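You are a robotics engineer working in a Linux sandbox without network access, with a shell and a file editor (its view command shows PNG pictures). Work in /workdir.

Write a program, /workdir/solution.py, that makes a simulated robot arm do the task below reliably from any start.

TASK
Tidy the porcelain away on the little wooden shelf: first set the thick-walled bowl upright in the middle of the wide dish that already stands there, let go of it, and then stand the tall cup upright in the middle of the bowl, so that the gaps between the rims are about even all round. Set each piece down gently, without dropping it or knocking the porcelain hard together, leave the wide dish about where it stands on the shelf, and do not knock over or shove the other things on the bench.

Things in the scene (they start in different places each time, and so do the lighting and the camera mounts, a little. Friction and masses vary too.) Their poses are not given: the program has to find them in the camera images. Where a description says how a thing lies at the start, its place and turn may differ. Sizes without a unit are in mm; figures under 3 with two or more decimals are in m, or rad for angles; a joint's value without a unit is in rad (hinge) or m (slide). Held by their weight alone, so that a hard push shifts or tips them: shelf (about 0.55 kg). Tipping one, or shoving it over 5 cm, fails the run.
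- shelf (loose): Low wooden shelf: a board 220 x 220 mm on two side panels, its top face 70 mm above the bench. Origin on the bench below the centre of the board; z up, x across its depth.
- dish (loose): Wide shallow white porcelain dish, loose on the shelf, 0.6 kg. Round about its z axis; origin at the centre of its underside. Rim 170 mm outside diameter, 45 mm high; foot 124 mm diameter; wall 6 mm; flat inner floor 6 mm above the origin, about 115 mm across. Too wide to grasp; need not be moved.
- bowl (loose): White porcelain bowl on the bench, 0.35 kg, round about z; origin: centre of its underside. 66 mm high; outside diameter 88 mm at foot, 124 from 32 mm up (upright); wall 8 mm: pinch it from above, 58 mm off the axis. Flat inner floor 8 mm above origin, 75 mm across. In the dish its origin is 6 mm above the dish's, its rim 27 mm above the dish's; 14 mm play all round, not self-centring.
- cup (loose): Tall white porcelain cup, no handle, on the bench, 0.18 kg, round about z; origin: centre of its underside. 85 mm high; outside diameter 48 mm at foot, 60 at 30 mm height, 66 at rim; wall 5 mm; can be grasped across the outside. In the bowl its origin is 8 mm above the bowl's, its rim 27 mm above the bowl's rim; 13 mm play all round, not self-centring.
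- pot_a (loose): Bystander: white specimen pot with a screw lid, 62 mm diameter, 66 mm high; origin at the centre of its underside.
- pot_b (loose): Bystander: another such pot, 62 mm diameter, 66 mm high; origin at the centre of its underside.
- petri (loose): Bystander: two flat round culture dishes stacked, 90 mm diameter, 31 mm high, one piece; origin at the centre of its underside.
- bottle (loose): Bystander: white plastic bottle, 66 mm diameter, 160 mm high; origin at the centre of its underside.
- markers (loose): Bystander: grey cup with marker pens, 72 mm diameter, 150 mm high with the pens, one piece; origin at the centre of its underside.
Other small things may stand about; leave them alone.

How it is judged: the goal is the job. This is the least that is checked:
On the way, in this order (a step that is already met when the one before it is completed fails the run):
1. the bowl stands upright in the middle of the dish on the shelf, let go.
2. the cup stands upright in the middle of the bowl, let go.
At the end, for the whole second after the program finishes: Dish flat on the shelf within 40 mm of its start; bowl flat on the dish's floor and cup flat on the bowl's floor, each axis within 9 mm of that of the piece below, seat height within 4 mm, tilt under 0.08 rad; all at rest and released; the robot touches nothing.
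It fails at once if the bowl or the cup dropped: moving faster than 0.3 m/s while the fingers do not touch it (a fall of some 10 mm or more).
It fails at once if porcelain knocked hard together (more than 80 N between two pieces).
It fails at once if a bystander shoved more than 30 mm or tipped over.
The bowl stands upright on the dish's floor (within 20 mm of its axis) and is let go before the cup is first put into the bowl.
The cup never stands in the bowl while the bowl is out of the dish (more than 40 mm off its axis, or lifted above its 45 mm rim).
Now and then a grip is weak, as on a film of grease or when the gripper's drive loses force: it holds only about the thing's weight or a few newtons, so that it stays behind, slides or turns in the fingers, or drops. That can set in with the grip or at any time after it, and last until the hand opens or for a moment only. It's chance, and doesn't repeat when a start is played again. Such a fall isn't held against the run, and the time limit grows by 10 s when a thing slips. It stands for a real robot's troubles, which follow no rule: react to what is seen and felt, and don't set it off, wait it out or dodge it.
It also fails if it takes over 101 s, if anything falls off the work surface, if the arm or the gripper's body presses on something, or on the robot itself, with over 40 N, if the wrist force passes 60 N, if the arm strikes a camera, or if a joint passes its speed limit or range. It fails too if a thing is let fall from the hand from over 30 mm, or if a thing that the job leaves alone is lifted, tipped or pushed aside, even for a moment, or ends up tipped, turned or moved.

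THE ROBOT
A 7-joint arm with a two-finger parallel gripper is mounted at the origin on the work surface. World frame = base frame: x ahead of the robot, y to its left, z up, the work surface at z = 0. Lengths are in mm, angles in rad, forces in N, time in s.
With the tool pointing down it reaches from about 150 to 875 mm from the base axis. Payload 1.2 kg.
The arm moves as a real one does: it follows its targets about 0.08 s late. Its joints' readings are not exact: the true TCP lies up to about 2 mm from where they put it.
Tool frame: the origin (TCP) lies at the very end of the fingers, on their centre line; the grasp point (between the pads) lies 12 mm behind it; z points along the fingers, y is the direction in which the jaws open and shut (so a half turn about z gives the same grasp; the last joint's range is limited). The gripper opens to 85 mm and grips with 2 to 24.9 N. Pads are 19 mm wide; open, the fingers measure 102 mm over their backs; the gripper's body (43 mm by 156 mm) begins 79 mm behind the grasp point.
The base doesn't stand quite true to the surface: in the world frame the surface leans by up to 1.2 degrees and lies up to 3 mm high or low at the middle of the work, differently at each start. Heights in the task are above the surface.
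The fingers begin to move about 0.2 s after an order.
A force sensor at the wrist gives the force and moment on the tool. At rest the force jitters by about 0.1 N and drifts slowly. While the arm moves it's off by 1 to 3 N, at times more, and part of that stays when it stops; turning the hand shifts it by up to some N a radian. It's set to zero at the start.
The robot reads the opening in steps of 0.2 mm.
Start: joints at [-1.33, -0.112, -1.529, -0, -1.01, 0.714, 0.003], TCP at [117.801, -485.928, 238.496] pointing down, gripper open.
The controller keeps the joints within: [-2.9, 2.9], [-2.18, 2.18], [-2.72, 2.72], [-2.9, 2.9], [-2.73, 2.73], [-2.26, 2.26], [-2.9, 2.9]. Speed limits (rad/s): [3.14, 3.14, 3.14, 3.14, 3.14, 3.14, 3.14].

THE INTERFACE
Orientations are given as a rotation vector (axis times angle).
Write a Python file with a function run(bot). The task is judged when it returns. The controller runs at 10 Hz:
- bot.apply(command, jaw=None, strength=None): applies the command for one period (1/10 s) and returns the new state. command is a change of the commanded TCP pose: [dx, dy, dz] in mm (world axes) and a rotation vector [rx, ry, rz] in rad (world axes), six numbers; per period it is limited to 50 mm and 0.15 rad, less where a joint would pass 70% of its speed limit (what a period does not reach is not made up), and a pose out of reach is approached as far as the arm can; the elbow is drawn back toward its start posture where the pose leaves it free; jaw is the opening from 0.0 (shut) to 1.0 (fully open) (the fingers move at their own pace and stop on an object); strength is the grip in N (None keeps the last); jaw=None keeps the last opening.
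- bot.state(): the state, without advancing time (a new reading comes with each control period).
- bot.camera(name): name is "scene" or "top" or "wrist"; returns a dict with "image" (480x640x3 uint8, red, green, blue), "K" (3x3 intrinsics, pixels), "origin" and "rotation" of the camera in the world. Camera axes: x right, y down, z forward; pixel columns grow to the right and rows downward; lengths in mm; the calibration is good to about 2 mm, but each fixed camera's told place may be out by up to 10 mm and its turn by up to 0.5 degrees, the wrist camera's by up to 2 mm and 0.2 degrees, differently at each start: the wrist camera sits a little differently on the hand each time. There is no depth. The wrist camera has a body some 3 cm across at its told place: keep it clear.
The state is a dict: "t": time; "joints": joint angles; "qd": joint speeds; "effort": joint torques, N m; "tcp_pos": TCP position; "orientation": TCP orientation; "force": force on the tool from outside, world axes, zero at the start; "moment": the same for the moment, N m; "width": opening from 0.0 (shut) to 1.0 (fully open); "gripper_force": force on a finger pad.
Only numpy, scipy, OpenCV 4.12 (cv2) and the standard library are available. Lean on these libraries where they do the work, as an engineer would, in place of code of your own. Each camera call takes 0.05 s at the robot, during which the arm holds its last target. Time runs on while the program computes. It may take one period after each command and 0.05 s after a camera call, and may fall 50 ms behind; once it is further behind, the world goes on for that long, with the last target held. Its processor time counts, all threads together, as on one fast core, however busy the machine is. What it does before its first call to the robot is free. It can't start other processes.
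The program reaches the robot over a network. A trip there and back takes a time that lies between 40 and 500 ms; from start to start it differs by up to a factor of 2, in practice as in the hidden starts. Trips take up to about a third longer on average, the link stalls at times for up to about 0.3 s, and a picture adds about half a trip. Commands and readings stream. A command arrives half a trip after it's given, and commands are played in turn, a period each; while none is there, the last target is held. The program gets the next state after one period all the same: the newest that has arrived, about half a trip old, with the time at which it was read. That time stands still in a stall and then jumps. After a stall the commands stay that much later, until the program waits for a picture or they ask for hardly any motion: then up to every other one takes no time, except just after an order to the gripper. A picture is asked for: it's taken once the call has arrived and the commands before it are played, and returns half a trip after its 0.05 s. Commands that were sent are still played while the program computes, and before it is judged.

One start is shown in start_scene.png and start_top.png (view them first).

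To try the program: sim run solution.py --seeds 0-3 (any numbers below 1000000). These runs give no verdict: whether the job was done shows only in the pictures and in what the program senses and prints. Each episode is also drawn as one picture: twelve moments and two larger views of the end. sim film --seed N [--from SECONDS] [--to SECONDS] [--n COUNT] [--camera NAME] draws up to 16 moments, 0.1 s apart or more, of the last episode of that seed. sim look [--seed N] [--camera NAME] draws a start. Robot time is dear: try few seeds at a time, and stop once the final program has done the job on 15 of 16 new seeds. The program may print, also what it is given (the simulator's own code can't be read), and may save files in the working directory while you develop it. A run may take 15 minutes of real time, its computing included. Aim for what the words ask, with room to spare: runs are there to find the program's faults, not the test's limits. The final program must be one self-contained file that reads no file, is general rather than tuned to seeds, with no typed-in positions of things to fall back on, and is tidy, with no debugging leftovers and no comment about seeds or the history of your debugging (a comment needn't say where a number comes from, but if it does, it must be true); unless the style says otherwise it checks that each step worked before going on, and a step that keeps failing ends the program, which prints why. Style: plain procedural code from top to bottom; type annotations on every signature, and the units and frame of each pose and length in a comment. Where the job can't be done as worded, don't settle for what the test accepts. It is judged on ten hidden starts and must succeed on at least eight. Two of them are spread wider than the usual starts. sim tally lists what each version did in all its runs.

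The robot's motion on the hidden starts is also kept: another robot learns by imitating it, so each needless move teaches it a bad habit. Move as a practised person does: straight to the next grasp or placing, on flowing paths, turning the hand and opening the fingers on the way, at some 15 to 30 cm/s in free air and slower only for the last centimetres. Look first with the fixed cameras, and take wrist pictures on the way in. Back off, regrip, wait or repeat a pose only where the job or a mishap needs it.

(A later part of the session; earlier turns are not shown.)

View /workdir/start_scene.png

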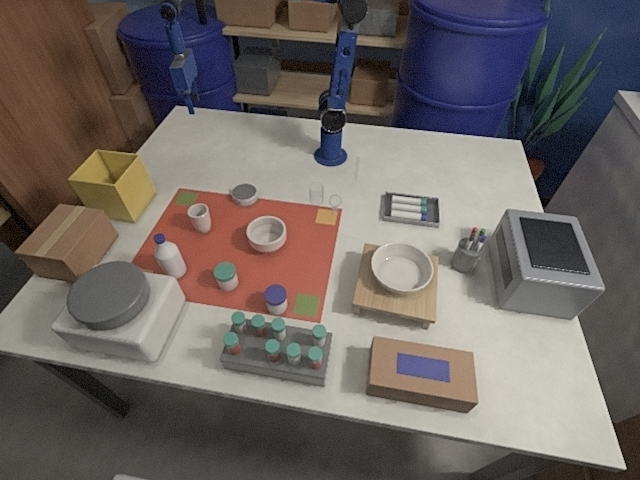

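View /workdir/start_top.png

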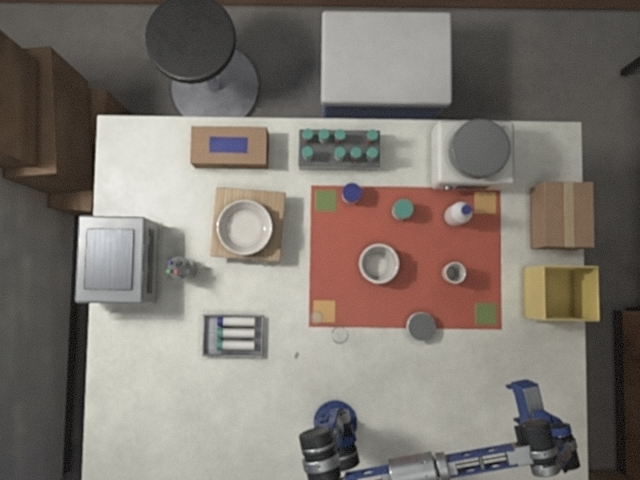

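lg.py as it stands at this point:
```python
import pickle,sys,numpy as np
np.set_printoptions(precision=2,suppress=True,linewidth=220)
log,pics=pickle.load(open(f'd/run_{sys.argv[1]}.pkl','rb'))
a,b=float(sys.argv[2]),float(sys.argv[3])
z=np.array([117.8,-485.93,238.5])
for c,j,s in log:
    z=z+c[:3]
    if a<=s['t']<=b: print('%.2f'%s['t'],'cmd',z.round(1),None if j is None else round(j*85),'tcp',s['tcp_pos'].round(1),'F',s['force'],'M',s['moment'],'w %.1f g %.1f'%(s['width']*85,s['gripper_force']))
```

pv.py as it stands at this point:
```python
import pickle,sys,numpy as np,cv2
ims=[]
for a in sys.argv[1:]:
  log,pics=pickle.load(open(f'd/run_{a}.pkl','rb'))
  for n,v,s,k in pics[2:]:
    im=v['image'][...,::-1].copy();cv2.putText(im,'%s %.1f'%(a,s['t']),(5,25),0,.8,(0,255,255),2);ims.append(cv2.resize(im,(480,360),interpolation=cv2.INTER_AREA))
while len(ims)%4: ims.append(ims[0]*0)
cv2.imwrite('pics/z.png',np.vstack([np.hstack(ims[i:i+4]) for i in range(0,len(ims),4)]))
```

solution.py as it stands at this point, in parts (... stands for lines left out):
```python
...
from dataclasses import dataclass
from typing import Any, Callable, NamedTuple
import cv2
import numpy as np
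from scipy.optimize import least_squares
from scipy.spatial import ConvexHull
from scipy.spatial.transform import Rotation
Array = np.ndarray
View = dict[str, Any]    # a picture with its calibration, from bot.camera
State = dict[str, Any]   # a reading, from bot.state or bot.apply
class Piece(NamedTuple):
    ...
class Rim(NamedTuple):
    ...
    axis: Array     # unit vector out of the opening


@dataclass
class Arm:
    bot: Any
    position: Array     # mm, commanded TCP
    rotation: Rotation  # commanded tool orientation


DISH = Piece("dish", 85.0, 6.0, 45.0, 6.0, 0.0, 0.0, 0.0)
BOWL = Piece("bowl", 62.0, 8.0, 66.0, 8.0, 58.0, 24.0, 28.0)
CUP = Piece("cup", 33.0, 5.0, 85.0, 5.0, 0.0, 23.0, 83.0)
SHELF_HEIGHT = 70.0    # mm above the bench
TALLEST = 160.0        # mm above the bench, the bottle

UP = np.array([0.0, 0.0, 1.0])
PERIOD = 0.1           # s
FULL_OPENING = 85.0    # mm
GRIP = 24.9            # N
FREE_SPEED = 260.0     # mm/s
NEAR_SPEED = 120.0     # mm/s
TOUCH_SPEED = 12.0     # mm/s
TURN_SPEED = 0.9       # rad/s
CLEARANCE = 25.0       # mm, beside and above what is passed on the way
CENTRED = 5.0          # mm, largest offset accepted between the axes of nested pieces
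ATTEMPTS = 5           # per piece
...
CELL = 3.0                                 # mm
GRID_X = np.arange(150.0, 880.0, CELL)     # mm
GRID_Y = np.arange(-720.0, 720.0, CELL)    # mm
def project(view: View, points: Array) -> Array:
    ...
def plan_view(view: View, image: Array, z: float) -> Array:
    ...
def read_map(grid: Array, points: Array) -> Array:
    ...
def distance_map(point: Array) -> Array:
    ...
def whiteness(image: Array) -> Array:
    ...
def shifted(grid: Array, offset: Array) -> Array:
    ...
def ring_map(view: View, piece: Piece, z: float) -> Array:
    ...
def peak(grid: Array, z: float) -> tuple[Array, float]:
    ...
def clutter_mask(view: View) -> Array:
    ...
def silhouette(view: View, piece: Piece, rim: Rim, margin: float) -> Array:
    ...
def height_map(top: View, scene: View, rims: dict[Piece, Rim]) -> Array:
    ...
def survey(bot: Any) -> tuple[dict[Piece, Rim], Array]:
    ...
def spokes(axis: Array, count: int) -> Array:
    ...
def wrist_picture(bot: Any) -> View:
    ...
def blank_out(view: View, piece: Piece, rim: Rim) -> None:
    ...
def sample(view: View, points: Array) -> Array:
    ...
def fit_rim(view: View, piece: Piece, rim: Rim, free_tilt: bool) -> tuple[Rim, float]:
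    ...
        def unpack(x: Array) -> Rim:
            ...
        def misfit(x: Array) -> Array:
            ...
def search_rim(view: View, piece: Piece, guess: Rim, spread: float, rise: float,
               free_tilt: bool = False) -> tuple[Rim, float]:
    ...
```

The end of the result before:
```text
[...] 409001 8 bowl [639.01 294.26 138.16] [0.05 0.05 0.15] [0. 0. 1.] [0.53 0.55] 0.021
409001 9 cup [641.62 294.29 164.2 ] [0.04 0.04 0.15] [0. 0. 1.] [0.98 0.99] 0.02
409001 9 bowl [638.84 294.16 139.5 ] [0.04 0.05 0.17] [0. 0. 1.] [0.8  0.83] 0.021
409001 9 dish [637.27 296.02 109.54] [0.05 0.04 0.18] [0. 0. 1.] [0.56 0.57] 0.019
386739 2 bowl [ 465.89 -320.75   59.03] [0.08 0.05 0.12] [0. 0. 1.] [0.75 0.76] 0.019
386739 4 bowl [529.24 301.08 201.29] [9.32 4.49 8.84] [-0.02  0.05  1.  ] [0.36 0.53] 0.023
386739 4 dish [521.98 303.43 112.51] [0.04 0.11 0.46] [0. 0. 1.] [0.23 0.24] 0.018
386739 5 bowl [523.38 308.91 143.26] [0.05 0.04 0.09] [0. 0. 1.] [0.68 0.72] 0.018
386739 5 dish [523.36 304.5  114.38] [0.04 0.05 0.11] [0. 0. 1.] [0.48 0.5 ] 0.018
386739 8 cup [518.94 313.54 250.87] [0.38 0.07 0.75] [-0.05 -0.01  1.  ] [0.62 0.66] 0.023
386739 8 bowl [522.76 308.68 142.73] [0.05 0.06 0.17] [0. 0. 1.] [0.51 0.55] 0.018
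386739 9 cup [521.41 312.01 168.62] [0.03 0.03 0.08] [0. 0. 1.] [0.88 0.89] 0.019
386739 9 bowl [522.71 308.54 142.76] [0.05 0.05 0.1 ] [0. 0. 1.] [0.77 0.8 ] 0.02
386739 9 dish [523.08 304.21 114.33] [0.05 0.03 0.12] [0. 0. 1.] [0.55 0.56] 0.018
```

```bash
cd /workdir; python3 - <<'E'
s=open('solution.py').read()
s=s.replace('''    rotation: Rotation  # commanded tool orientation
''','''    rotation: Rotation  # commanded tool orientation
    camera: Array       # mm, from the TCP to the wrist camera, in the wrist camera's frame
''')
s+='''
def find_rim(view: View, piece: Piece, guess: Array, spread: float) -> Rim | None:
    """The rim of an upright piece within spread (mm) of a guessed centre (mm), if it is seen."""
    rim, support = search_rim(view, piece, Rim(guess, UP), spread, 12.0)
    print("  rim", piece.name, rim.centre.round(1), (rim.centre - guess).round(1), round(support, 2))  #DBG
    return rim if support > (0.18 if piece is DISH else 0.35) else None


def find_held_rim(view: View, piece: Piece, guess: Array, jaw_axis: Array) -> Rim | None:
    """The rim of the held piece, which may have slid down from guess (mm) or swung in the jaws."""
    rim, support = search_rim(view, piece, Rim(guess, UP), 4.0, 0.0, True)
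    if support < 0.5:
        guesses = [Rim(guess - 10 * UP, Rotation.from_rotvec(swing * jaw_axis).apply(UP))
                   for swing in (0.0, -0.25, 0.25)]
        fits = [search_rim(view, piece, other, 10.0, 12.0, True) for other in guesses]
        rim, support = max([(rim, support), *fits], key=lambda fit: fit[1])
    print("  held", piece.name, rim.centre.round(1), (rim.centre - guess).round(1), rim.axis.round(3), round(support, 2))  #DBG
    if rim.axis[2] > np.cos(0.07):   # so small a tilt is within the fit's noise
        rim = fit_rim(view, piece, Rim(rim.centre, UP), False)[0]
    return rim if support > 0.3 else None


# ---------------------------------------------------------------- motion

def pointing_down(heading: float) -> Rotation:
    """Tool orientation with the fingers straight down; tool y points left of the heading."""
    return Rotation.from_euler("yz", [np.pi, heading])


def step(arm: Arm, position: Array, rotation: Rotation, opening: float | None = None) -> State:
    """Command a TCP pose (mm) and, if given, an opening (mm) for one period."""
    command = np.r_[position - arm.position, (rotation * arm.rotation.inv()).as_rotvec()]
    arm.position, arm.rotation = position, rotation
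    jaw = None if opening is None else opening / FULL_OPENING
    return arm.bot.apply(command, jaw=jaw, strength=GRIP)


def take_bearings(arm: Arm) -> None:
    """With the arm at rest, take the commanded pose, which is not told, to be the measured one."""
    state = arm.bot.state()
    arm.position, arm.rotation = state["tcp_pos"], Rotation.from_rotvec(state["orientation"])


def trajectory(arm: Arm, corners: list[Array], rotation: Rotation,
               speed: float) -> list[tuple[Array, Rotation]]:
    """TCP poses (mm), a period apart, along a polyline with eased ends and rounded corners."""
    path = np.array([arm.position, *corners])
    along = np.r_[0.0, np.cumsum(np.linalg.norm(np.diff(path, axis=0), axis=1))]
    turn = (rotation * arm.rotation.inv()).as_rotvec()
    count = int(max(along[-1] / speed, np.linalg.norm(turn) / TURN_SPEED) / PERIOD) + 1
    window = np.hanning(8 if speed > NEAR_SPEED else 6)[1:-1]
    shares = np.pad(np.linspace(0.0, 1.0, count + 1)[1:-1], len(window) - 1, constant_values=(0, 1))
    shares = np.r_[shares, 1.0]
    columns = [np.interp(shares * along[-1], along, path[:, k]) for k in range(3)] + [shares]
    smooth = np.array([np.convolve(column, window / window.sum(), "valid") for column in columns]).T
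    return [(row[:3], Rotation.from_rotvec(turn * row[3]) * arm.rotation) for row in smooth]


def glide(arm: Arm, corners: list[Array], rotation: Rotation, speed: float,
          opening: float | None = None, alarm: Callable[[State], bool] | None = None) -> bool:
    """Move through TCP points (mm) at speed (mm/s). If the alarm is raised, brake: False."""
    for position, turned in trajectory(arm, corners, rotation, speed):
        stride = position - arm.position
        state = step(arm, position, turned, opening)
        if alarm is not None and alarm(state):
            for share in (0.6, 0.25):
                step(arm, arm.position + share * stride, arm.rotation)
            return False
    return True


def skyline(heights: Array, rims: dict[Piece, Rim], without: Piece) -> Array:
    """The height map (mm) with the porcelain added, but for one piece."""
    result = heights.copy()
    for piece, rim in rims.items():
        if piece is not without:
            under = distance_map(rim.centre) < piece.radius
            result[under] = np.maximum(result[under], rim.centre[2])
    return result


def route(heights: Array, start: Array, end: Array, radius: float, lift: float) -> list[Array]:
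    """Corners (mm) of a low arch for the centre of a disc of this radius (mm), clear of the map.

    It first rises by at least lift (mm), and it ends above end if something tall stands near.
    """
    size = 2 * round((radius + CLEARANCE) / CELL) + 1
    grown = cv2.dilate(heights, cv2.getStructuringElement(cv2.MORPH_ELLIPSE, (size, size)))
    shares = np.linspace(0.0, 1.0, 41)
    points = start + np.outer(shares, end - start)
    points[0, 2] += lift
    points[:, 2] = np.maximum(points[:, 2], read_map(grown, points) + CLEARANCE)
    profile = np.vstack([np.c_[shares, points[:, 2]], [[0.0, -1000.0], [1.0, -1000.0]]])
    return [points[i] for i in sorted(ConvexHull(profile).vertices) if i < len(points)]


def choose_grasp(piece: Piece, centre: Array, heights: Array) -> tuple[Rotation, Array]:
    """The tool orientation that keeps the hand clearest, and the rim's centre in that tool frame."""
    z = centre[2] - piece.depth
    finger = piece.opening / 2 + 9   # mm along tool y, the back of an open finger
    # For the fingers and for the body: samples along tool y, and their underside's height (mm).
    parts = ((np.array([-finger, finger]), z), (np.linspace(-78.0, 78.0, 9), z + 91))
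    crowding = [cv2.GaussianBlur(np.clip(heights - float(underside - 15), 0, 40), (0, 0), 20 / CELL)
                for _, underside in parts]
    azimuth = np.arctan2(centre[1], centre[0])
    options = []
    for heading in azimuth / 2 + np.arange(-1.6, 1.61, 0.1):
        left = pointing_down(heading).apply([0.0, 1.0, 0.0])
        for side in (-1.0, 1.0):
            tcp = centre - side * piece.reach * left
            cost = sum(read_map(grid, tcp + np.outer(offsets, left)).max()
                       for grid, (offsets, _) in zip(crowding, parts))
            # Little wrist turn is preferred, and the bowl on the right, where it hides less ahead.
            options.append((cost + 1.5 * (heading - azimuth / 2) ** 2 + 0.5 * side, heading, side))
    _, heading, side = min(options)
    print("  grasp", np.round(min(options), 2))  #DBG
    return pointing_down(heading), np.array([0.0, side * piece.reach, -piece.depth])


# ---------------------------------------------------------------- the steps of the job

def approach(arm: Arm, piece: Piece, centre: Array, heights: Array) -> tuple[Rim | None, Rotation, Array]:
    """Come over a roughly known rim centre (mm) and look: its rim, and the chosen grasp."""
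    rotation, held = choose_grasp(piece, centre, heights)
    hover = centre - rotation.apply(held) + (piece.depth + 60) * UP
    glide(arm, route(heights, arm.position, hover, piece.opening / 2 + 15, 0.0), rotation, FREE_SPEED, piece.opening)
    view = wrist_picture(arm.bot)
    take_bearings(arm)
    return find_rim(view, piece, centre, 34.0), rotation, held


def grip(arm: Arm, piece: Piece, tcp: Array, rotation: Rotation) -> bool:
    """Go down to the TCP point (mm) and close; whether the fingers then have the piece."""
    rest = arm.bot.state()["force"][2]
    if not glide(arm, [tcp + (piece.depth + 30) * UP, tcp], rotation, NEAR_SPEED,
                 alarm=lambda state: state["force"][2] > rest + 7):
        return False
    expected = piece.wall if piece.reach else 2 * piece.radius   # mm between the pads
    before = arm.bot.state()
    for _ in range(20):
        state = step(arm, arm.position, rotation, 0.0)
        width = state["width"] * FULL_OPENING
        if state["t"] > before["t"] and width < piece.opening - 5 and (
                state["gripper_force"] > GRIP / 2 or state["width"] >= before["width"]):
            break
        before = state
    print("  grip", round(width, 1), round(state["gripper_force"], 1), (state["tcp_pos"] - tcp).round(1))  #DBG
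    take_bearings(arm)
    return abs(width - expected) < 4


def is_empty(piece: Piece, state: State) -> bool:
    """Whether the closing fingers have passed the width that the piece would keep them at."""
    return state["width"] * FULL_OPENING < (piece.wall / 2 if piece.reach else 1.4 * piece.radius)


def carry(arm: Arm, piece: Piece, held: Array, over: Array, heights: Array) -> bool:
    """Bring the piece to where the camera sees past it to the rim centre over (mm); False if lost."""
    to_foot = arm.rotation.apply(held) - piece.height * UP   # mm, from the TCP to its underside
    start = arm.position + to_foot
    back = (start - over) * [1, 1, 0]
    hidden = arm.rotation.apply(held + [80.0, 0.0, 0.0]) * [1, 1, 0]   # from the camera to the piece
    short = 0.7 * piece.reach * max(back @ hidden, 0.0) / (back @ back * np.linalg.norm(hidden) + 1e-6)
    end = over + min(short, 1.0) * back + 35 * UP
    corners = route(heights, start, end, piece.radius, 45.0)
    return glide(arm, [corner - to_foot for corner in corners], arm.rotation, FREE_SPEED,
                 alarm=lambda state: is_empty(piece, state))


def lower(arm: Arm, piece: Piece, tcp: Array, rotation: Rotation, entry: float) -> bool:
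    """Lower the piece straight from entry (mm) above a TCP point (mm) until it stands; False if not."""
    poses = trajectory(arm, [tcp + entry * UP, tcp + 5 * UP], rotation, NEAR_SPEED)
    hanging = arm.bot.state()["force"][2]
    creep = TOUCH_SPEED * PERIOD
    poses = [pose for pose in poses if pose[0][2] > tcp[2] + 5 + creep / 2]
    poses += [(tcp + z * UP, rotation) for z in np.arange(5.0, -12.0, -creep)]
    pressed = 0
    for position, turned in poses:
        state = step(arm, position, turned)
        if is_empty(piece, state):
            return False
        gap = state["tcp_pos"][2] - tcp[2]
        load = state["force"][2] - hanging
        pressed = pressed + 1 if load > (3.0 if gap < 8 else 5.0) else 0
        if pressed >= 2 or load > 8:
            break
    print("  touch gap", round(gap, 1), "load", round(load, 1), "xy", (state["tcp_pos"] - tcp).round(1)[:2], "w", round(state["width"] * 85, 1), round(state["gripper_force"], 1))  #DBG
    # Take back what was commanded beyond the touch while the reading was on its way.
    step(arm, np.r_[arm.position[:2], max(state["tcp_pos"][2] - 1, arm.position[2])], arm.rotation)
    return True


def let_go(arm: Arm, piece: Piece) -> None:
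    """Open the fingers and draw them up, clear of the rim."""
    for _ in range(20):
        state = step(arm, arm.position, arm.rotation, piece.opening)
        if state["gripper_force"] < 1 and state["width"] * FULL_OPENING > piece.opening - 10:
            break
    glide(arm, [arm.position + (piece.depth + 45) * UP], arm.rotation, NEAR_SPEED)


def set_down(arm: Arm, piece: Piece, base: Piece, held: Array, rims: dict[Piece, Rim]) -> bool:
    """Look at the held piece and at its base, and stand it in the base; False if it is lost."""
    view = wrist_picture(arm.bot)
    tcp = view["origin"] - Rotation.from_rotvec(view["rotation"]).apply(arm.camera)
    own = find_held_rim(view, piece, tcp + arm.rotation.apply(held), arm.rotation.apply([0.0, 1.0, 0.0]))
    if own is None:
        own = Rim(tcp + arm.rotation.apply(held), UP)
    blank_out(view, piece, own)
    seen = find_rim(view, base, rims[base].centre, 16.0)
    if seen is not None:
        rims[base] = seen
    goal = rims[base].centre + (base.floor - base.height + piece.height) * UP
    level = Rotation.align_vectors(UP, own.axis)[0]
    entry = base.height - base.floor + 25
    if not lower(arm, piece, goal - level.apply(own.centre - tcp), level * arm.rotation, entry):
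        return False
    let_go(arm, piece)
    rims[piece] = Rim(goal, UP)
    return True


def is_nested(bot: Any, piece: Piece, base: Piece, rims: dict[Piece, Rim]) -> bool:
    """Look whether the piece stands in the middle of its base; rims takes what is seen."""
    view = wrist_picture(bot)
    own = find_rim(view, piece, rims[piece].centre, 16.0)
    if own is None:
        return False
    rims[piece] = own
    blank_out(view, piece, own)
    rims[base] = find_rim(view, base, rims[base].centre, 8.0) or rims[base]
    offset = own.centre - rims[base].centre - (base.floor - base.height + piece.height) * UP
    print(f"The {piece.name} stands {np.hypot(*offset[:2]):.1f} mm off the {base.name}'s axis.")
    print("  offset", offset.round(1))  #DBG
    return np.hypot(*offset[:2]) < CENTRED and abs(offset[2]) < 7


def seek(arm: Arm, piece: Piece, rims: dict[Piece, Rim]) -> None:
    glide(arm, [np.r_[arm.position[:2], 260.0]], arm.rotation, FREE_SPEED, piece.opening)
    for _ in range(5):
        step(arm, arm.position, arm.rotation)
    views = [arm.bot.camera(name) for name in ("wrist", "top", "scene")]
    centre, score = peak(sum(cv2.dilate(ring_map(view, piece, piece.height), np.ones((13, 13))) for view in views), piece.height)
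    print("  seek", centre, score)  #DBG
    rims[piece] = Rim(centre, UP)
    if score < 1.2:
        raise RuntimeError("lost")


def run(bot: Any) -> None:
    try:
        rims, heights = survey(bot)
        view, state = bot.camera("wrist"), bot.state()
        camera = Rotation.from_rotvec(view["rotation"]).inv().apply(view["origin"] - state["tcp_pos"])
        arm = Arm(bot, state["tcp_pos"], Rotation.from_rotvec(state["orientation"]), camera)
        aligned = False
        for piece, base in ((BOWL, DISH), (CUP, BOWL)):
            for _ in range(ATTEMPTS):
                rim, rotation, held = approach(arm, piece, rims[piece].centre, skyline(heights, rims, piece))
                if rim is None:
                    seek(arm, piece, rims)
                    continue
                if not aligned:
                    shift = (rim.centre - rims[piece].centre) * [1, 1, 0]
                    rims = {other: Rim(rims[other].centre + shift, UP) for other in rims}
                    heights, aligned = shifted(heights, -shift), True
                rims[piece] = rim
                if not grip(arm, piece, rim.centre - rotation.apply(held), rotation):
                    let_go(arm, piece)
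                    continue
                if not (carry(arm, piece, held, rims[base].centre, skyline(heights, rims, piece))
                        and set_down(arm, piece, base, held, rims)):
                    print("SLIP", bot.state()["t"])
                    seek(arm, piece, rims)
                    continue
                if is_nested(bot, piece, base, rims):
                    break
            else:
                raise RuntimeError(f"the {piece.name} would not stand in the {base.name}")
    except RuntimeError as error:
        print(f"Giving up: {error}.")
'''
open('solution.py','w').write(s)
E
cat > go.sh <<'E'
cat solution.py tail.py > dev.py; sim run dev.py --seeds $1 | tee -a all.log | grep -v "^  printed\|drawn\|\[top 0\|\[scene 0\|\[wrist [01]\.[0-9]\]" | sed 's/peaks (.*): //' | tr '\n' '~' | sed 's/\]~ */] /g' | tr '~' '\n'
E
sh go.sh 2-5
```

```text
seed 2: ran (24.76 s, 0.35 s of it while the program computed)
  {'wrist_N': 12.57, 'joint_speed': 0.25}
      grasp [-0.38 -0.29 -1.  ] [wrist 3.5] rim bowl [ 465.9 -320.9   59.1] [-11.1  -5.9  -6.9] 0.78
      grip 7.9 24.8 [ 0.4 -1.1  0.1] [wrist 9.2] held bowl [524.  288.1 216. ] [ 0.9  0.9 -0.9] [ 0.01 -0.    1.  ] 0.59
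      rim dish [522.1 303.  114.2] [-3.7 -0.1 -0.8] 0.31
      touch gap 1.9 load 5.6 xy [0.4 0.3] w 7.9 24.9
    [wrist 12.7] rim bowl [522.1 302.8 142.8] [-0.  -0.2  1.5] 0.75
      rim dish [522.2 303.  115. ] [ 0.1 -0.1  0.7] 0.48
    The bowl stands 0.2 mm off the dish's axis.
      offset [-0.2 -0.2  0.8] grasp [-0.47 -0.02 -1.  ] [wrist 15.1] rim cup [479.7 -22.3  80.3] [-1.2  1.5 -4.7] 0.95
      grip 65.9 23.9 [ 0.6  0.6 -0.9] [wrist 19.4] held cup [522.2 303.5 268.3] [1.8 0.3 5. ] [-0.06 -0.01  1.  ] 0.63
      rim bowl [521.8 302.4 142.9] [-0.3 -0.3  0.1] 0.54
      touch gap -0.9 load 10.1 xy [-0.4  0.4] w 65.7 24.7
    [wrist 23.3] rim cup [521.1 302.3 168.6] [-0.7 -0.2 -1.3] 0.89
      rim bowl [521.8 302.6 142.9] [0.  0.2 0. ] 0.77
    The cup stands 0.8 mm off the bowl's axis.
      offset [-0.8 -0.3 -1.3] log 386739
seed 3: ran (26.54 s, 0.4 s of it while the program computed)
  {'wrist_N': 12.65, 'joint_speed': 0.33}
      grasp [-0.34 -0.21 -1.  ] [wrist 3.7] rim bowl [ 479.5 -337.3   59.4] [ 2.5  7.7 -6.6] 0.76
      grip 9.2 25.5 [ 0.5 -0.6 -0.1] [wrist 9.3] held bowl [510.7 180.2 216.4] [-1.7  1.1 -0.6] [-0.01 -0.01  1.  ] 0.57
      rim dish [513.5 195.7 110.9] [-2.  -1.  -4.1] 0.3
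      touch gap -1.0 load 5.2 xy [0.  0.2] w 9.2 25.4
    [wrist 13.3] rim bowl [513.6 196.4 138.7] [0.1 0.7 0.8] 0.73
      rim dish [513.9 195.5 110.4] [ 0.4 -0.2 -0.5] 0.46
    The bowl stands 1.0 mm off the dish's axis.
      offset [-0.3  0.9  1.3] grasp [-0.37 -0.28 -1.  ] [wrist 16.1] rim cup [ 575.4 -209.8   80.6] [-3.1  1.5 -4.4] 0.92
      grip 63.9 24.7 [ 0.5 -0.5 -0.1] [wrist 21.1] held cup [513.4 198.3 263.1] [1.4 0.4 3.4] [-0.04 -0.02  1.  ] 0.57
      rim bowl [513.  196.6 138.9] [-0.5  0.2  0.1] 0.5
      touch gap 0.1 load 6.2 xy [-0.3  0.6] w 63.9 24.6
    [wrist 25.1] rim cup [512.6 196.7 165.3] [-0.4  0.  -0.5] 0.87
      rim bowl [513.1 196.6 138.9] [ 0. -0.  0.] 0.73
    The cup stands 0.4 mm off the bowl's axis.
      offset [-0.4  0.  -0.6] log 368976
seed 4: ran (28.86 s, 0.39 s of it while the program computed)
  {'wrist_N': 10.34, 'joint_speed': 0.35}
      grasp [ 0.    0.38 -1.  ] [wrist 4.9] rim bowl [652.7 -31.6  66.2] [10.7 -1.6  0.2] 0.86
      grip 7.9 24.8 [ 1.4 -0.3 -0.1] [wrist 10.1] held bowl [603.4 256.8 214.5] [ 0.5  1.3 -2.6] [0.02 0.01 1.  ] 0.56
      rim dish [593.9 282.2 112.1] [-4.8 -1.2 -2.9] 0.3
      touch gap 1.8 load 6.7 xy [0.6 0.6] w 7.9 24.9
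    [wrist 14.0] rim bowl [593.9 282.1 141.3] [-0.  -0.1  2.2] 0.8
      rim dish [594.3 282.1 112. ] [ 0.4 -0.2 -0.1] 0.43
    The bowl stands 0.4 mm off the dish's axis.
      offset [-0.4  0.   2.3] grasp [ 0.02 -0.12 -1.  ] [wrist 17.6] rim cup [ 477.2 -351.7   88.3] [ 1.5 -2.2  3.3] 0.96
      grip 63.5 24.9 [ 1.1  0.2 -0.1] [wrist 23.6] held cup [592.1 284.4 263.4] [0.6 0.6 1.5] [-0.02 -0.03  1.  ] 0.72
      rim bowl [593.4 280.8 140.1] [-0.5 -1.3 -1.2] 0.55
      touch gap 1.9 load 5.0 xy [0.1 0.3] w 63.5 24.8
    [wrist 27.4] rim cup [593.5 281.4 168. ] [0.  0.6 0.9] 0.85
      rim bowl [593.5 280.9 140.5] [0.1 0.1 0.5] 0.76
    The cup stands 0.5 mm off the bowl's axis.
      offset [-0.   0.5  0.5] log 401997
seed 5: ran (25.58 s, 0.29 s of it while the program computed)
  {'wrist_N': 11.79, 'joint_speed': 0.2}
      grasp [-0.48 -0.27 -1.  ] [wrist 3.5] rim bowl [ 509.5 -301.3   57.4] [ 5.5 -4.3 -8.6] 0.82
      grip 9.0 24.6 [ 1.4 -1.1 -0.1] [wrist 9.2] held bowl [546.8 319.4 215.3] [-1.4  0.2 -1.7] [ 0.02 -0.02  1.  ] 0.56
      rim dish [542.7 335.3 114.6] [-8.7  0.6 -0.4] 0.35
      touch gap 1.0 load 6.0 xy [-0.5  0.3] w 9.0 24.6
    [wrist 12.8] rim bowl [542.2 335.5 143.7] [-0.5  0.2  2.1] 0.82
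      rim dish [542.8 335.2 114.9] [ 0.  -0.1  0.3] 0.48
    The bowl stands 0.6 mm off the dish's axis.
      offset [-0.6  0.3  1.8] grasp [-0.41 -0.01 -1.  ] [wrist 15.7] rim cup [ 558.8 -122.4   78.9] [-1.6  1.9 -6.1] 0.97
      grip 65.7 24.9 [-0.  -2.8 -0.2] [wrist 20.4] held cup [540.9 336.5 264.2] [ 0.1  0.2 -0.1] [-0.   -0.01  1.  ] 0.72
      rim bowl [542.1 336.  143.2] [-0.1  0.5 -0.5] 0.53
      touch gap 0.0 load 9.2 xy [0.2 0.4] w 65.7 24.7
    [wrist 24.2] rim cup [542.1 336.2 170.2] [ 0.1  0.2 -0. ] 0.94
      rim bowl [542.  336.  143.7] [-0.   0.   0.5] 0.84
    The cup stands 0.2 mm off the bowl's axis.
      offset [ 0.1  0.2 -0.5] log 391054
4 run
```

```bash
cd /workdir; sh go.sh 6-13 | cut -c1-170 | grep -v "^ *rim \|offset.*log"; ls -t pics | head -3
```

```text
seed 6: ran (26.52 s, 0.48 s of it while the program computed)
  {'wrist_N': 10.74, 'joint_speed': 0.34}
      grasp [ 0.55 -1.01 -1.  ] [wrist 3.7] rim bowl [ 567.  -407.3   67.4] [3.  3.7 1.4] 0.72
      grip 7.9 24.6 [-0.7 -2.  -0.5] [wrist 9.6] held bowl [611.6 258.2 213.1] [ 0.4 -0.9 -3.2] [ 0.05 -0.04  1.  ] 0.46
      touch gap 2.2 load 5.6 xy [ 1.1 -0. ] w 7.9 24.9
    [wrist 13.2] rim bowl [616.4 259.  143.8] [ 1.7 -0.4  3. ] 0.63
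    The bowl stands 1.9 mm off the dish's axis.
      offset [ 1.9 -0.2  1.4] grasp [ 1.87 -0.44 -1.  ] [wrist 16.1] rim cup [ 591.3 -174.6   84.4] [-2.7  1.7 -0.6] 0.95
      grip 64.2 25.0 [ 1.  -0.6 -0.2] [wrist 21.4] held cup [614.4 259.8 266.2] [-0.3  0.3  1.8] [ 0.03 -0.05  1.  ] 0.56
      touch gap 1.5 load 9.2 xy [0.6 0.1] w 64.2 24.8
    [wrist 25.1] rim cup [617.5 259.6 169.9] [ 0.4  0.3 -0.2] 0.86
    The cup stands 0.8 mm off the bowl's axis.
seed 7: ran (25.78 s, 0.38 s of it while the program computed)
  {'wrist_N': 13.23, 'joint_speed': 0.46}
      grasp [-0.4  -0.04 -1.  ] [wrist 3.8] rim bowl [ 436.3 -122.3   63.2] [-1.7  0.7 -2.8] 0.79
      grip 9.6 24.4 [ 0.2 -0.7  0.3] [wrist 8.4] held bowl [473.3 194.5 215.6] [ 1.5  0.8 -1.1] [-0.01 -0.01  1.  ] 0.58
      touch gap -0.2 load 7.2 xy [0.6 0.3] w 9.6 24.3
    [wrist 12.3] rim bowl [474.5 220.7 144.2] [-0.   0.3  1. ] 0.72
    The bowl stands 0.7 mm off the dish's axis.
      offset [-0.5  0.6  0.8] grasp [-0.19 -0.59 -1.  ] [wrist 15.5] rim cup [ 406.5 -268.5   79.6] [ 0.2  0.8 -5.4] 0.96
      grip 64.6 24.8 [-1.  -1.8 -0.6] [wrist 20.6] held cup [475.9 221.2 267.5] [2.1 0.6 2.5] [-0.02  0.    1.  ] 0.59
      touch gap 1.5 load 9.7 xy [0.4 0.5] w 64.6 24.7
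    [wrist 24.3] rim cup [473.4 220.9 171.5] [-0.8  0.7 -0.1] 0.92
    The cup stands 1.1 mm off the bowl's axis.
seed 8: ran (26.05 s, 0.47 s of it while the program computed)
  {'wrist_N': 12.46, 'joint_speed': 0.25}
      grasp [-0.34 -0.36 -1.  ] [wrist 3.4] rim bowl [ 474.8 -416.3   67.5] [3.8 3.7 1.5] 0.75
      grip 7.9 24.8 [ 1.5 -2.5 -0.1] [wrist 9.5] held bowl [565.2 285.1 214.9] [-0.2  2.1 -1.9] [ 0.01 -0.02  1.  ] 0.49
      touch gap 2.3 load 7.2 xy [-1.1  3.1] w 7.9 24.9
    [wrist 13.5] rim bowl [564.7 297.6 140.9] [-1.7  3.1  3.3] 0.64
    The bowl stands 4.1 mm off the dish's axis.
      offset [-2.1  3.5  2.2] grasp [-0.5  -0.12 -1.  ] [wrist 16.3] rim cup [416.8 -98.6  84.3] [-4.1  2.7 -0.7] 0.96
      grip 63.9 24.5 [ 0.6  1.3 -1.1] [wrist 20.8] held cup [562.3 301.  264.5] [0.8 1.2 2.8] [-0.01 -0.03  1.  ] 0.6
      touch gap 0.2 load 9.3 xy [-0.1  0.1] w 63.9 24.5
    [wrist 24.6] rim cup [563.1 297.4 166.1] [-0.8 -0.1 -0.4] 0.88
    The cup stands 1.0 mm off the bowl's axis.
seed 9: ran (25.74 s, 0.42 s of it while the program computed)
  {'wrist_N': 11.37, 'joint_speed': 0.42}
      grasp [-0.5  -0.36 -1.  ] [wrist 3.2] rim bowl [ 430.6 -388.    71. ] [-7.4 -7.   5. ] 0.82
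      grip 9.9 23.3 [ 0.2 -0.8  0.1] [wrist 8.7] held bowl [635.  222.7 213.4] [ 0.5 -0.6 -4.3] [-0.01 -0.02  1.  ] 0.65
      touch gap -0.3 load 9.3 xy [ 1.1 -0.6] w 9.9 24.1
    [wrist 12.6] rim bowl [640.8 243.2 138.3] [ 1.8 -0.6  3.5] 0.79
    The bowl stands 1.8 mm off the dish's axis.
      offset [ 1.8 -0.2  2.3] grasp [-0.5  -0.18 -1.  ] [wrist 15.5] rim cup [ 496.3 -190.    84.7] [-3.3  3.  -0.3] 0.98
      grip 64.6 24.8 [ 0.2  0.6 -2.2] [wrist 20.2] held cup [638.7 245.7 262. ] [-0.1  0.1  2.4] [0.01 0.02 1.  ] 0.81
      touch gap -0.5 load 6.3 xy [0.4 0.6] w 64.6 24.8
    [wrist 24.3] rim cup [641.7 243.9 163.3] [ 1.4  0.7 -0.8] 0.92
    The cup stands 1.6 mm off the bowl's axis.
seed 10: ran (26.98 s, 0.38 s of it while the program computed)
  {'wrist_N': 10.05, 'joint_speed': 0.39}
      grasp [-0.47 -0.07 -1.  ] [wrist 4.2] rim bowl [490.5 -73.3  66.5] [ 4.5 -4.3  0.5] 0.8
      grip 9.0 24.2 [ 1.5 -1.6  0.1] [wrist 8.9] held bowl [636.2 172.  215.2] [ 5.2  2.3 -2.1] [0.02 0.   1.  ] 0.59
      touch gap 1.7 load 8.7 xy [0.8 0.6] w 7.9 24.8
    [wrist 12.6] rim bowl [644.  199.4 141.2] [-0.1  0.3  1.8] 0.75
    The bowl stands 0.7 mm off the dish's axis.
      offset [-0.3  0.6  1.6] grasp [ 0.18  0.18 -1.  ] [wrist 16.2] rim cup [ 548.6 -410.1   79.6] [-1.9 -3.8 -5.4] 0.98
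      grip 65.3 24.9 [ 0.1 -1.2 -2.1] [wrist 21.8] held cup [643.8 204.5 266.8] [1.8 2.5 4.8] [-0.03 -0.03  1.  ] 0.6
      touch gap -0.9 load 6.3 xy [0.4 1.4] w 65.3 24.8
    [wrist 25.6] rim cup [643.8 200.1 166.4] [ 0.8  1.1 -0.8] 0.9
    The cup stands 1.3 mm off the bowl's axis.
seed 11: ran (39.76 s, 0.53 s of it while the program computed)
  {'wrist_N': 12.2, 'joint_speed': 0.64}
      grasp [-0.46 -0.03 -1.  ] [wrist 4.6] rim bowl [ 593.  -157.6   64.1] [14.  -1.6 -1.9] 0.79
      grip 9.0 26.5 [-1.1 -0.8  0.1] [wrist 9.0] held bowl [608.2  58.1 216.1] [-4.6  0.1 -2.4] [ 0.01 -0.01  1.  ] 0.52
      touch gap 1.4 load 9.1 xy [ 1.9 -0.3] w 9.0 26.6
    [wrist 13.0] rim bowl [614.5  80.3 138.6] [ 1.5 -0.3  3.6] 0.71
    The bowl stands 1.4 mm off the dish's axis.
      offset [1.4 0.2 1.6] grasp [-0.17 -0.25 -1.  ] [wrist 15.9] rim cup [ 604.6 -335.2   82.8] [-0.5 -0.6 -2.2] 0.95
      grip 63.5 24.8 [ 0.4  0.1 -0.4] [wrist 20.7] held cup [615.6  80.9 264.7] [ 2.4 -0.4  5.2] [-0.07  0.    1.  ] 0.61
      touch gap 6.5 load 6.5 xy [-0.2  0.6] w 63.5 24.8
    [wrist 24.3] rim cup [604.5  82.2 163.6] [-8.9  1.7 -0.2] 0.85
    The cup stands 9.1 mm off the bowl's axis.
      offset [-8.9  1.5 -0.3] grasp [ 6.88 -0.23 -1.  ] [wrist 25.4] rim cup [604.6  82.1 163.2] [ 0.2 -0.1 -0.4] 0.89
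      grip 63.5 24.8 [ 0.6  0.2 -0.3] [wrist 28.4] held cup [615.4  80.1 264.1] [ 2.3 -0.3  6.1] [-0.08  0.01  1.  ] 0.61
      touch gap 6.2 load 4.8 xy [-0.2 -0.2] w 63.5 24.8
    [wrist 32.0] rim cup [604.7  80.7 163.9] [-8.6  0.3 -0.1] 0.85
    The cup stands 8.7 mm off the bowl's axis.
      offset [-8.7  0.1 -0.1] grasp [ 6.51 -0.03 -1.  ] [wrist 33.3] rim cup [604.8  80.3 163.5] [ 0.1 -0.3 -0.4] 0.9
      grip 65.5 24.8 [ 0.2  0.3 -0.4] SLIP 35.9833
    [wrist 37.5] [top 37.9] [scene 38.3] seek [714. -78.  85.] 1.0642058849334717
    Giving up: lost.
    log 370744
seed 12: ran (27.61 s, 0.48 s of it while the program computed)
  {'wrist_N': 14.79, 'joint_speed': 0.2}
      grasp [-0.46  0.05 -1.  ] [wrist 4.7] rim bowl [598.2 -75.3  69.6] [-1.8 -9.3  3.6] 0.8
      grip 7.9 24.6 [ 1.4 -0.8  0.3] [wrist 9.0] held bowl [498.9 176.1 214.7] [-3.7 -0.8 -5. ] [0.02 0.   1.  ] 0.57
      touch gap -0.2 load 6.2 xy [-0.4  1.7] w 7.9 24.9
    [wrist 13.1] rim bowl [495.  187.4 141.9] [-0.3  2.4  1.8] 0.76
    The bowl stands 2.7 mm off the dish's axis.
      offset [-0.5  2.7  1.5] grasp [ 0.33  0.19 -1.  ] [wrist 16.3] rim cup [ 486.9 -343.    87.2] [-0.2 -0.7  2.2] 0.98
      grip 64.4 24.7 [ 0.9 -0.3 -0.1] [wrist 22.0] held cup [493.4 189.5 265. ] [0.2 1.  2.3] [-0.03  0.01  1.  ] 0.82
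      touch gap -1.7 load 9.2 xy [-0.1  0.5] w 64.4 24.4
    [wrist 26.1] rim cup [494.  187.9 166.4] [-0.2  0.4 -1.8] 0.93
    The cup stands 0.5 mm off the bowl's axis.
seed 13: ran (26.7 s, 0.36 s of it while the program computed)
  {'wrist_N': 13.28, 'joint_speed': 0.28}
      grasp [-0.5  -0.02 -1.  ] [wrist 4.4] rim bowl [570.4 -32.2  66.3] [-11.6  -8.2   0.3] 0.85
      grip 7.9 24.8 [ 2.1 -1.2  0.2] [wrist 8.9] held bowl [583.4 258.6 214.2] [ 0.3  0.2 -2.3] [0.02 0.   1.  ] 0.63
      touch gap 1.8 load 9.2 xy [-0.   0.1] w 7.9 24.8
    [wrist 12.6] rim bowl [581.9 282.  143.3] [-0.3 -0.1  2.8] 0.79
    The bowl stands 0.6 mm off the dish's axis.
      offset [-0.6  0.2  2.8] grasp [-0.42 -0.23 -1.  ] [wrist 15.8] rim cup [ 490.5 -242.5   82.8] [ 1.1 -0.3 -2.2] 1.0
      grip 65.5 24.8 [ 0.6 -0.7  0.1] [wrist 20.9] held cup [579.1 283.3 264.2] [-0.7 -0.  -0.1] [0.01 0.01 1.  ] 0.83
      touch gap 0.2 load 6.1 xy [ 0.2 -0.1] w 65.5 24.8
    [wrist 25.3] rim cup [582.  281.6 168. ] [ 0.8  0.3 -0.8] 0.9
    The cup stands 0.9 mm off the bowl's axis.
8 run
film_40_13.png
film_40_12.png
film_40_11.png
```

```bash
cd /workdir; python3 lg.py 370744 34.3 37 | cut -c1-150; sim film --seed 11 --from 34.8 --to 37.8 --n 16; python3 pv.py 370744
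```

View /workdir/pics/z.png

```text
34.38 cmd [604.8  80.6 140.1] 0 tcp [604.7  80.6 149.5] F [ 0.08 -0.68  0.71] M [-0.  0. -0.] w 83.0 g 0.0
34.48 cmd [604.8  80.6 140.1] 0 tcp [604.4  80.6 142.1] F [-0.33  0.11  0.28] M [-0.    0.    0.01] w 83.0 g 0.0
34.58 cmd [604.8  80.6 140.1] 0 tcp [604.7  80.6 140.1] F [0.1  0.08 0.14] M [-0.   -0.01 -0.01] w 83.0 g 0.0
34.68 cmd [604.8  80.6 140.1] 0 tcp [605.   80.6 140.1] F [ 0.24  0.22 -0.02] M [ 0.   -0.   -0.01] w 83.0 g 0.0
34.78 cmd [604.8  80.6 140.1] 0 tcp [605.   80.6 140.1] F [ 0.39  0.23 -0.12] M [-0.   -0.    0.01] w 79.5 g 0.0
34.88 cmd [604.8  80.6 140.1] 0 tcp [605.   80.6 140.1] F [0.38 0.05 0.08] M [ 0.01  0.   -0.01] w 67.9 g 0.0
34.96 cmd [604.8  80.6 140.1] 0 tcp [605.   80.6 140.1] F [0.19 0.02 0.16] M [-0.03 -0.01 -0.01] w 65.5 g 24.8
35.08 cmd [604.8  80.6 141.4] None tcp [604.9  80.6 140. ] F [-1.52  0.48  0.49] M [-0.13 -0.25 -0.19] w 63.5 g 17.3
35.16 cmd [604.8  80.6 147. ] None tcp [604.6  80.6 140. ] F [-0.26  0.21 -0.37] M [-0.01  0.02 -0.  ] w 63.7 g 4.6
35.28 cmd [604.8  80.6 159.1] None tcp [604.7  80.6 140. ] F [0.23 0.11 0.22] M [-0.01  0.   -0.01] w 63.7 g 4.4
35.38 cmd [605.2  80.6 177.6] None tcp [604.6  80.6 139.9] F [ 0.38  0.14 -0.29] M [ 0.01 -0.09 -0.01] w 63.7 g 4.4
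35.48 cmd [606.7  80.6 198.7] None tcp [601.8  80.2 141.9] F [-0.43  0.12 -1.18] M [0.01 0.01 0.  ] w 63.9 g 4.4
35.58 cmd [609.   80.6 216.6] None tcp [602.   80.2 151.7] F [ 0.05  0.29 -2.69] M [-0. -0. -0.] w 64.4 g 4.4
35.67 cmd [611.3  80.6 227.9] None tcp [603.6  80.2 169.3] F [ 0.57 -0.37  0.22] M [-0.04 -0.    0.01] w 59.1 g 0.0
35.79 cmd [612.7  80.6 232.9] None tcp [606.8  80.9 197.2] F [-0.69 -0.85  0.61] M [-0.02  0.02  0.01] w 26.5 g 0.0
35.88 cmd [613.6  80.6 235.9] None tcp [609.3  81.1 214.8] F [ 0.   -0.02  1.28] M [0.01 0.   0.01] w 5.7 g 0.0
35.98 cmd [614.   80.6 237.1] None tcp [611.4  81.5 229. ] F [ 0.6  -0.27  0.49] M [-0.01  0.01  0.  ] w 0.7 g 0.0
36.08 cmd [614.   80.6 238.4] 83 tcp [612.7  81.5 234.5] F [-0.23 -0.48  0.52] M [0.02 0.   0.01] w 0.4 g 0.0
36.18 cmd [614.   80.6 242.4] 83 tcp [613.2  81.2 236.6] F [-0.31 -0.41 -0.  ] M [ 0.01  0.02 -0.  ] w 0.4 g 0.0
36.27 cmd [614.   80.6 248.6] 83 tcp [613.5  81.  237.3] F [ 0.23  0.07 -0.24] M [-0.    0.01 -0.  ] w 0.4 g 0.0
36.37 cmd [614.   80.6 254.8] 83 tcp [613.6  80.8 237.9] F [ 0.42  0.04 -0.38] M [ 0.01  0.   -0.  ] w 0.4 g 0.0
36.48 cmd [614.   80.6 258.8] 83 tcp [613.6  80.6 241.3] F [-0.19 -0.41  0.27] M [-0.01 -0.01  0.  ] w 3.3 g 0.0
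36.58 cmd [614.   80.6 260. ] 83 tcp [613.9  80.5 247.2] F [0.37 0.37 0.09] M [-0.    0.01  0.  ] w 14.7 g 0.0
36.68 cmd [614.   80.6 260. ] None tcp [614.1  80.6 253.6] F [-0.16 -1.11  0.03] M [ 0.01  0.01 -0.  ] w 27.4 g 0.0
36.76 cmd [614.   80.6 260. ] None tcp [614.3  80.6 257.2] F [ 0.49 -0.58  0.36] M [ 0.   -0.01  0.  ] w 37.2 g 0.0
36.87 cmd [614.   80.6 260. ] None tcp [614.2  80.6 259.7] F [ 0.08 -0.7  -0.22] M [ 0.02 -0.   -0.01] w 51.5 g 0.0
36.98 cmd [614.   80.6 260. ] None tcp [614.   80.6 260. ] F [-0.19 -0.07 -0.45] M [ 0.   -0.    0.02] w 65.5 g 0.0
picture: /workdir/pics/part_0_11.png
```

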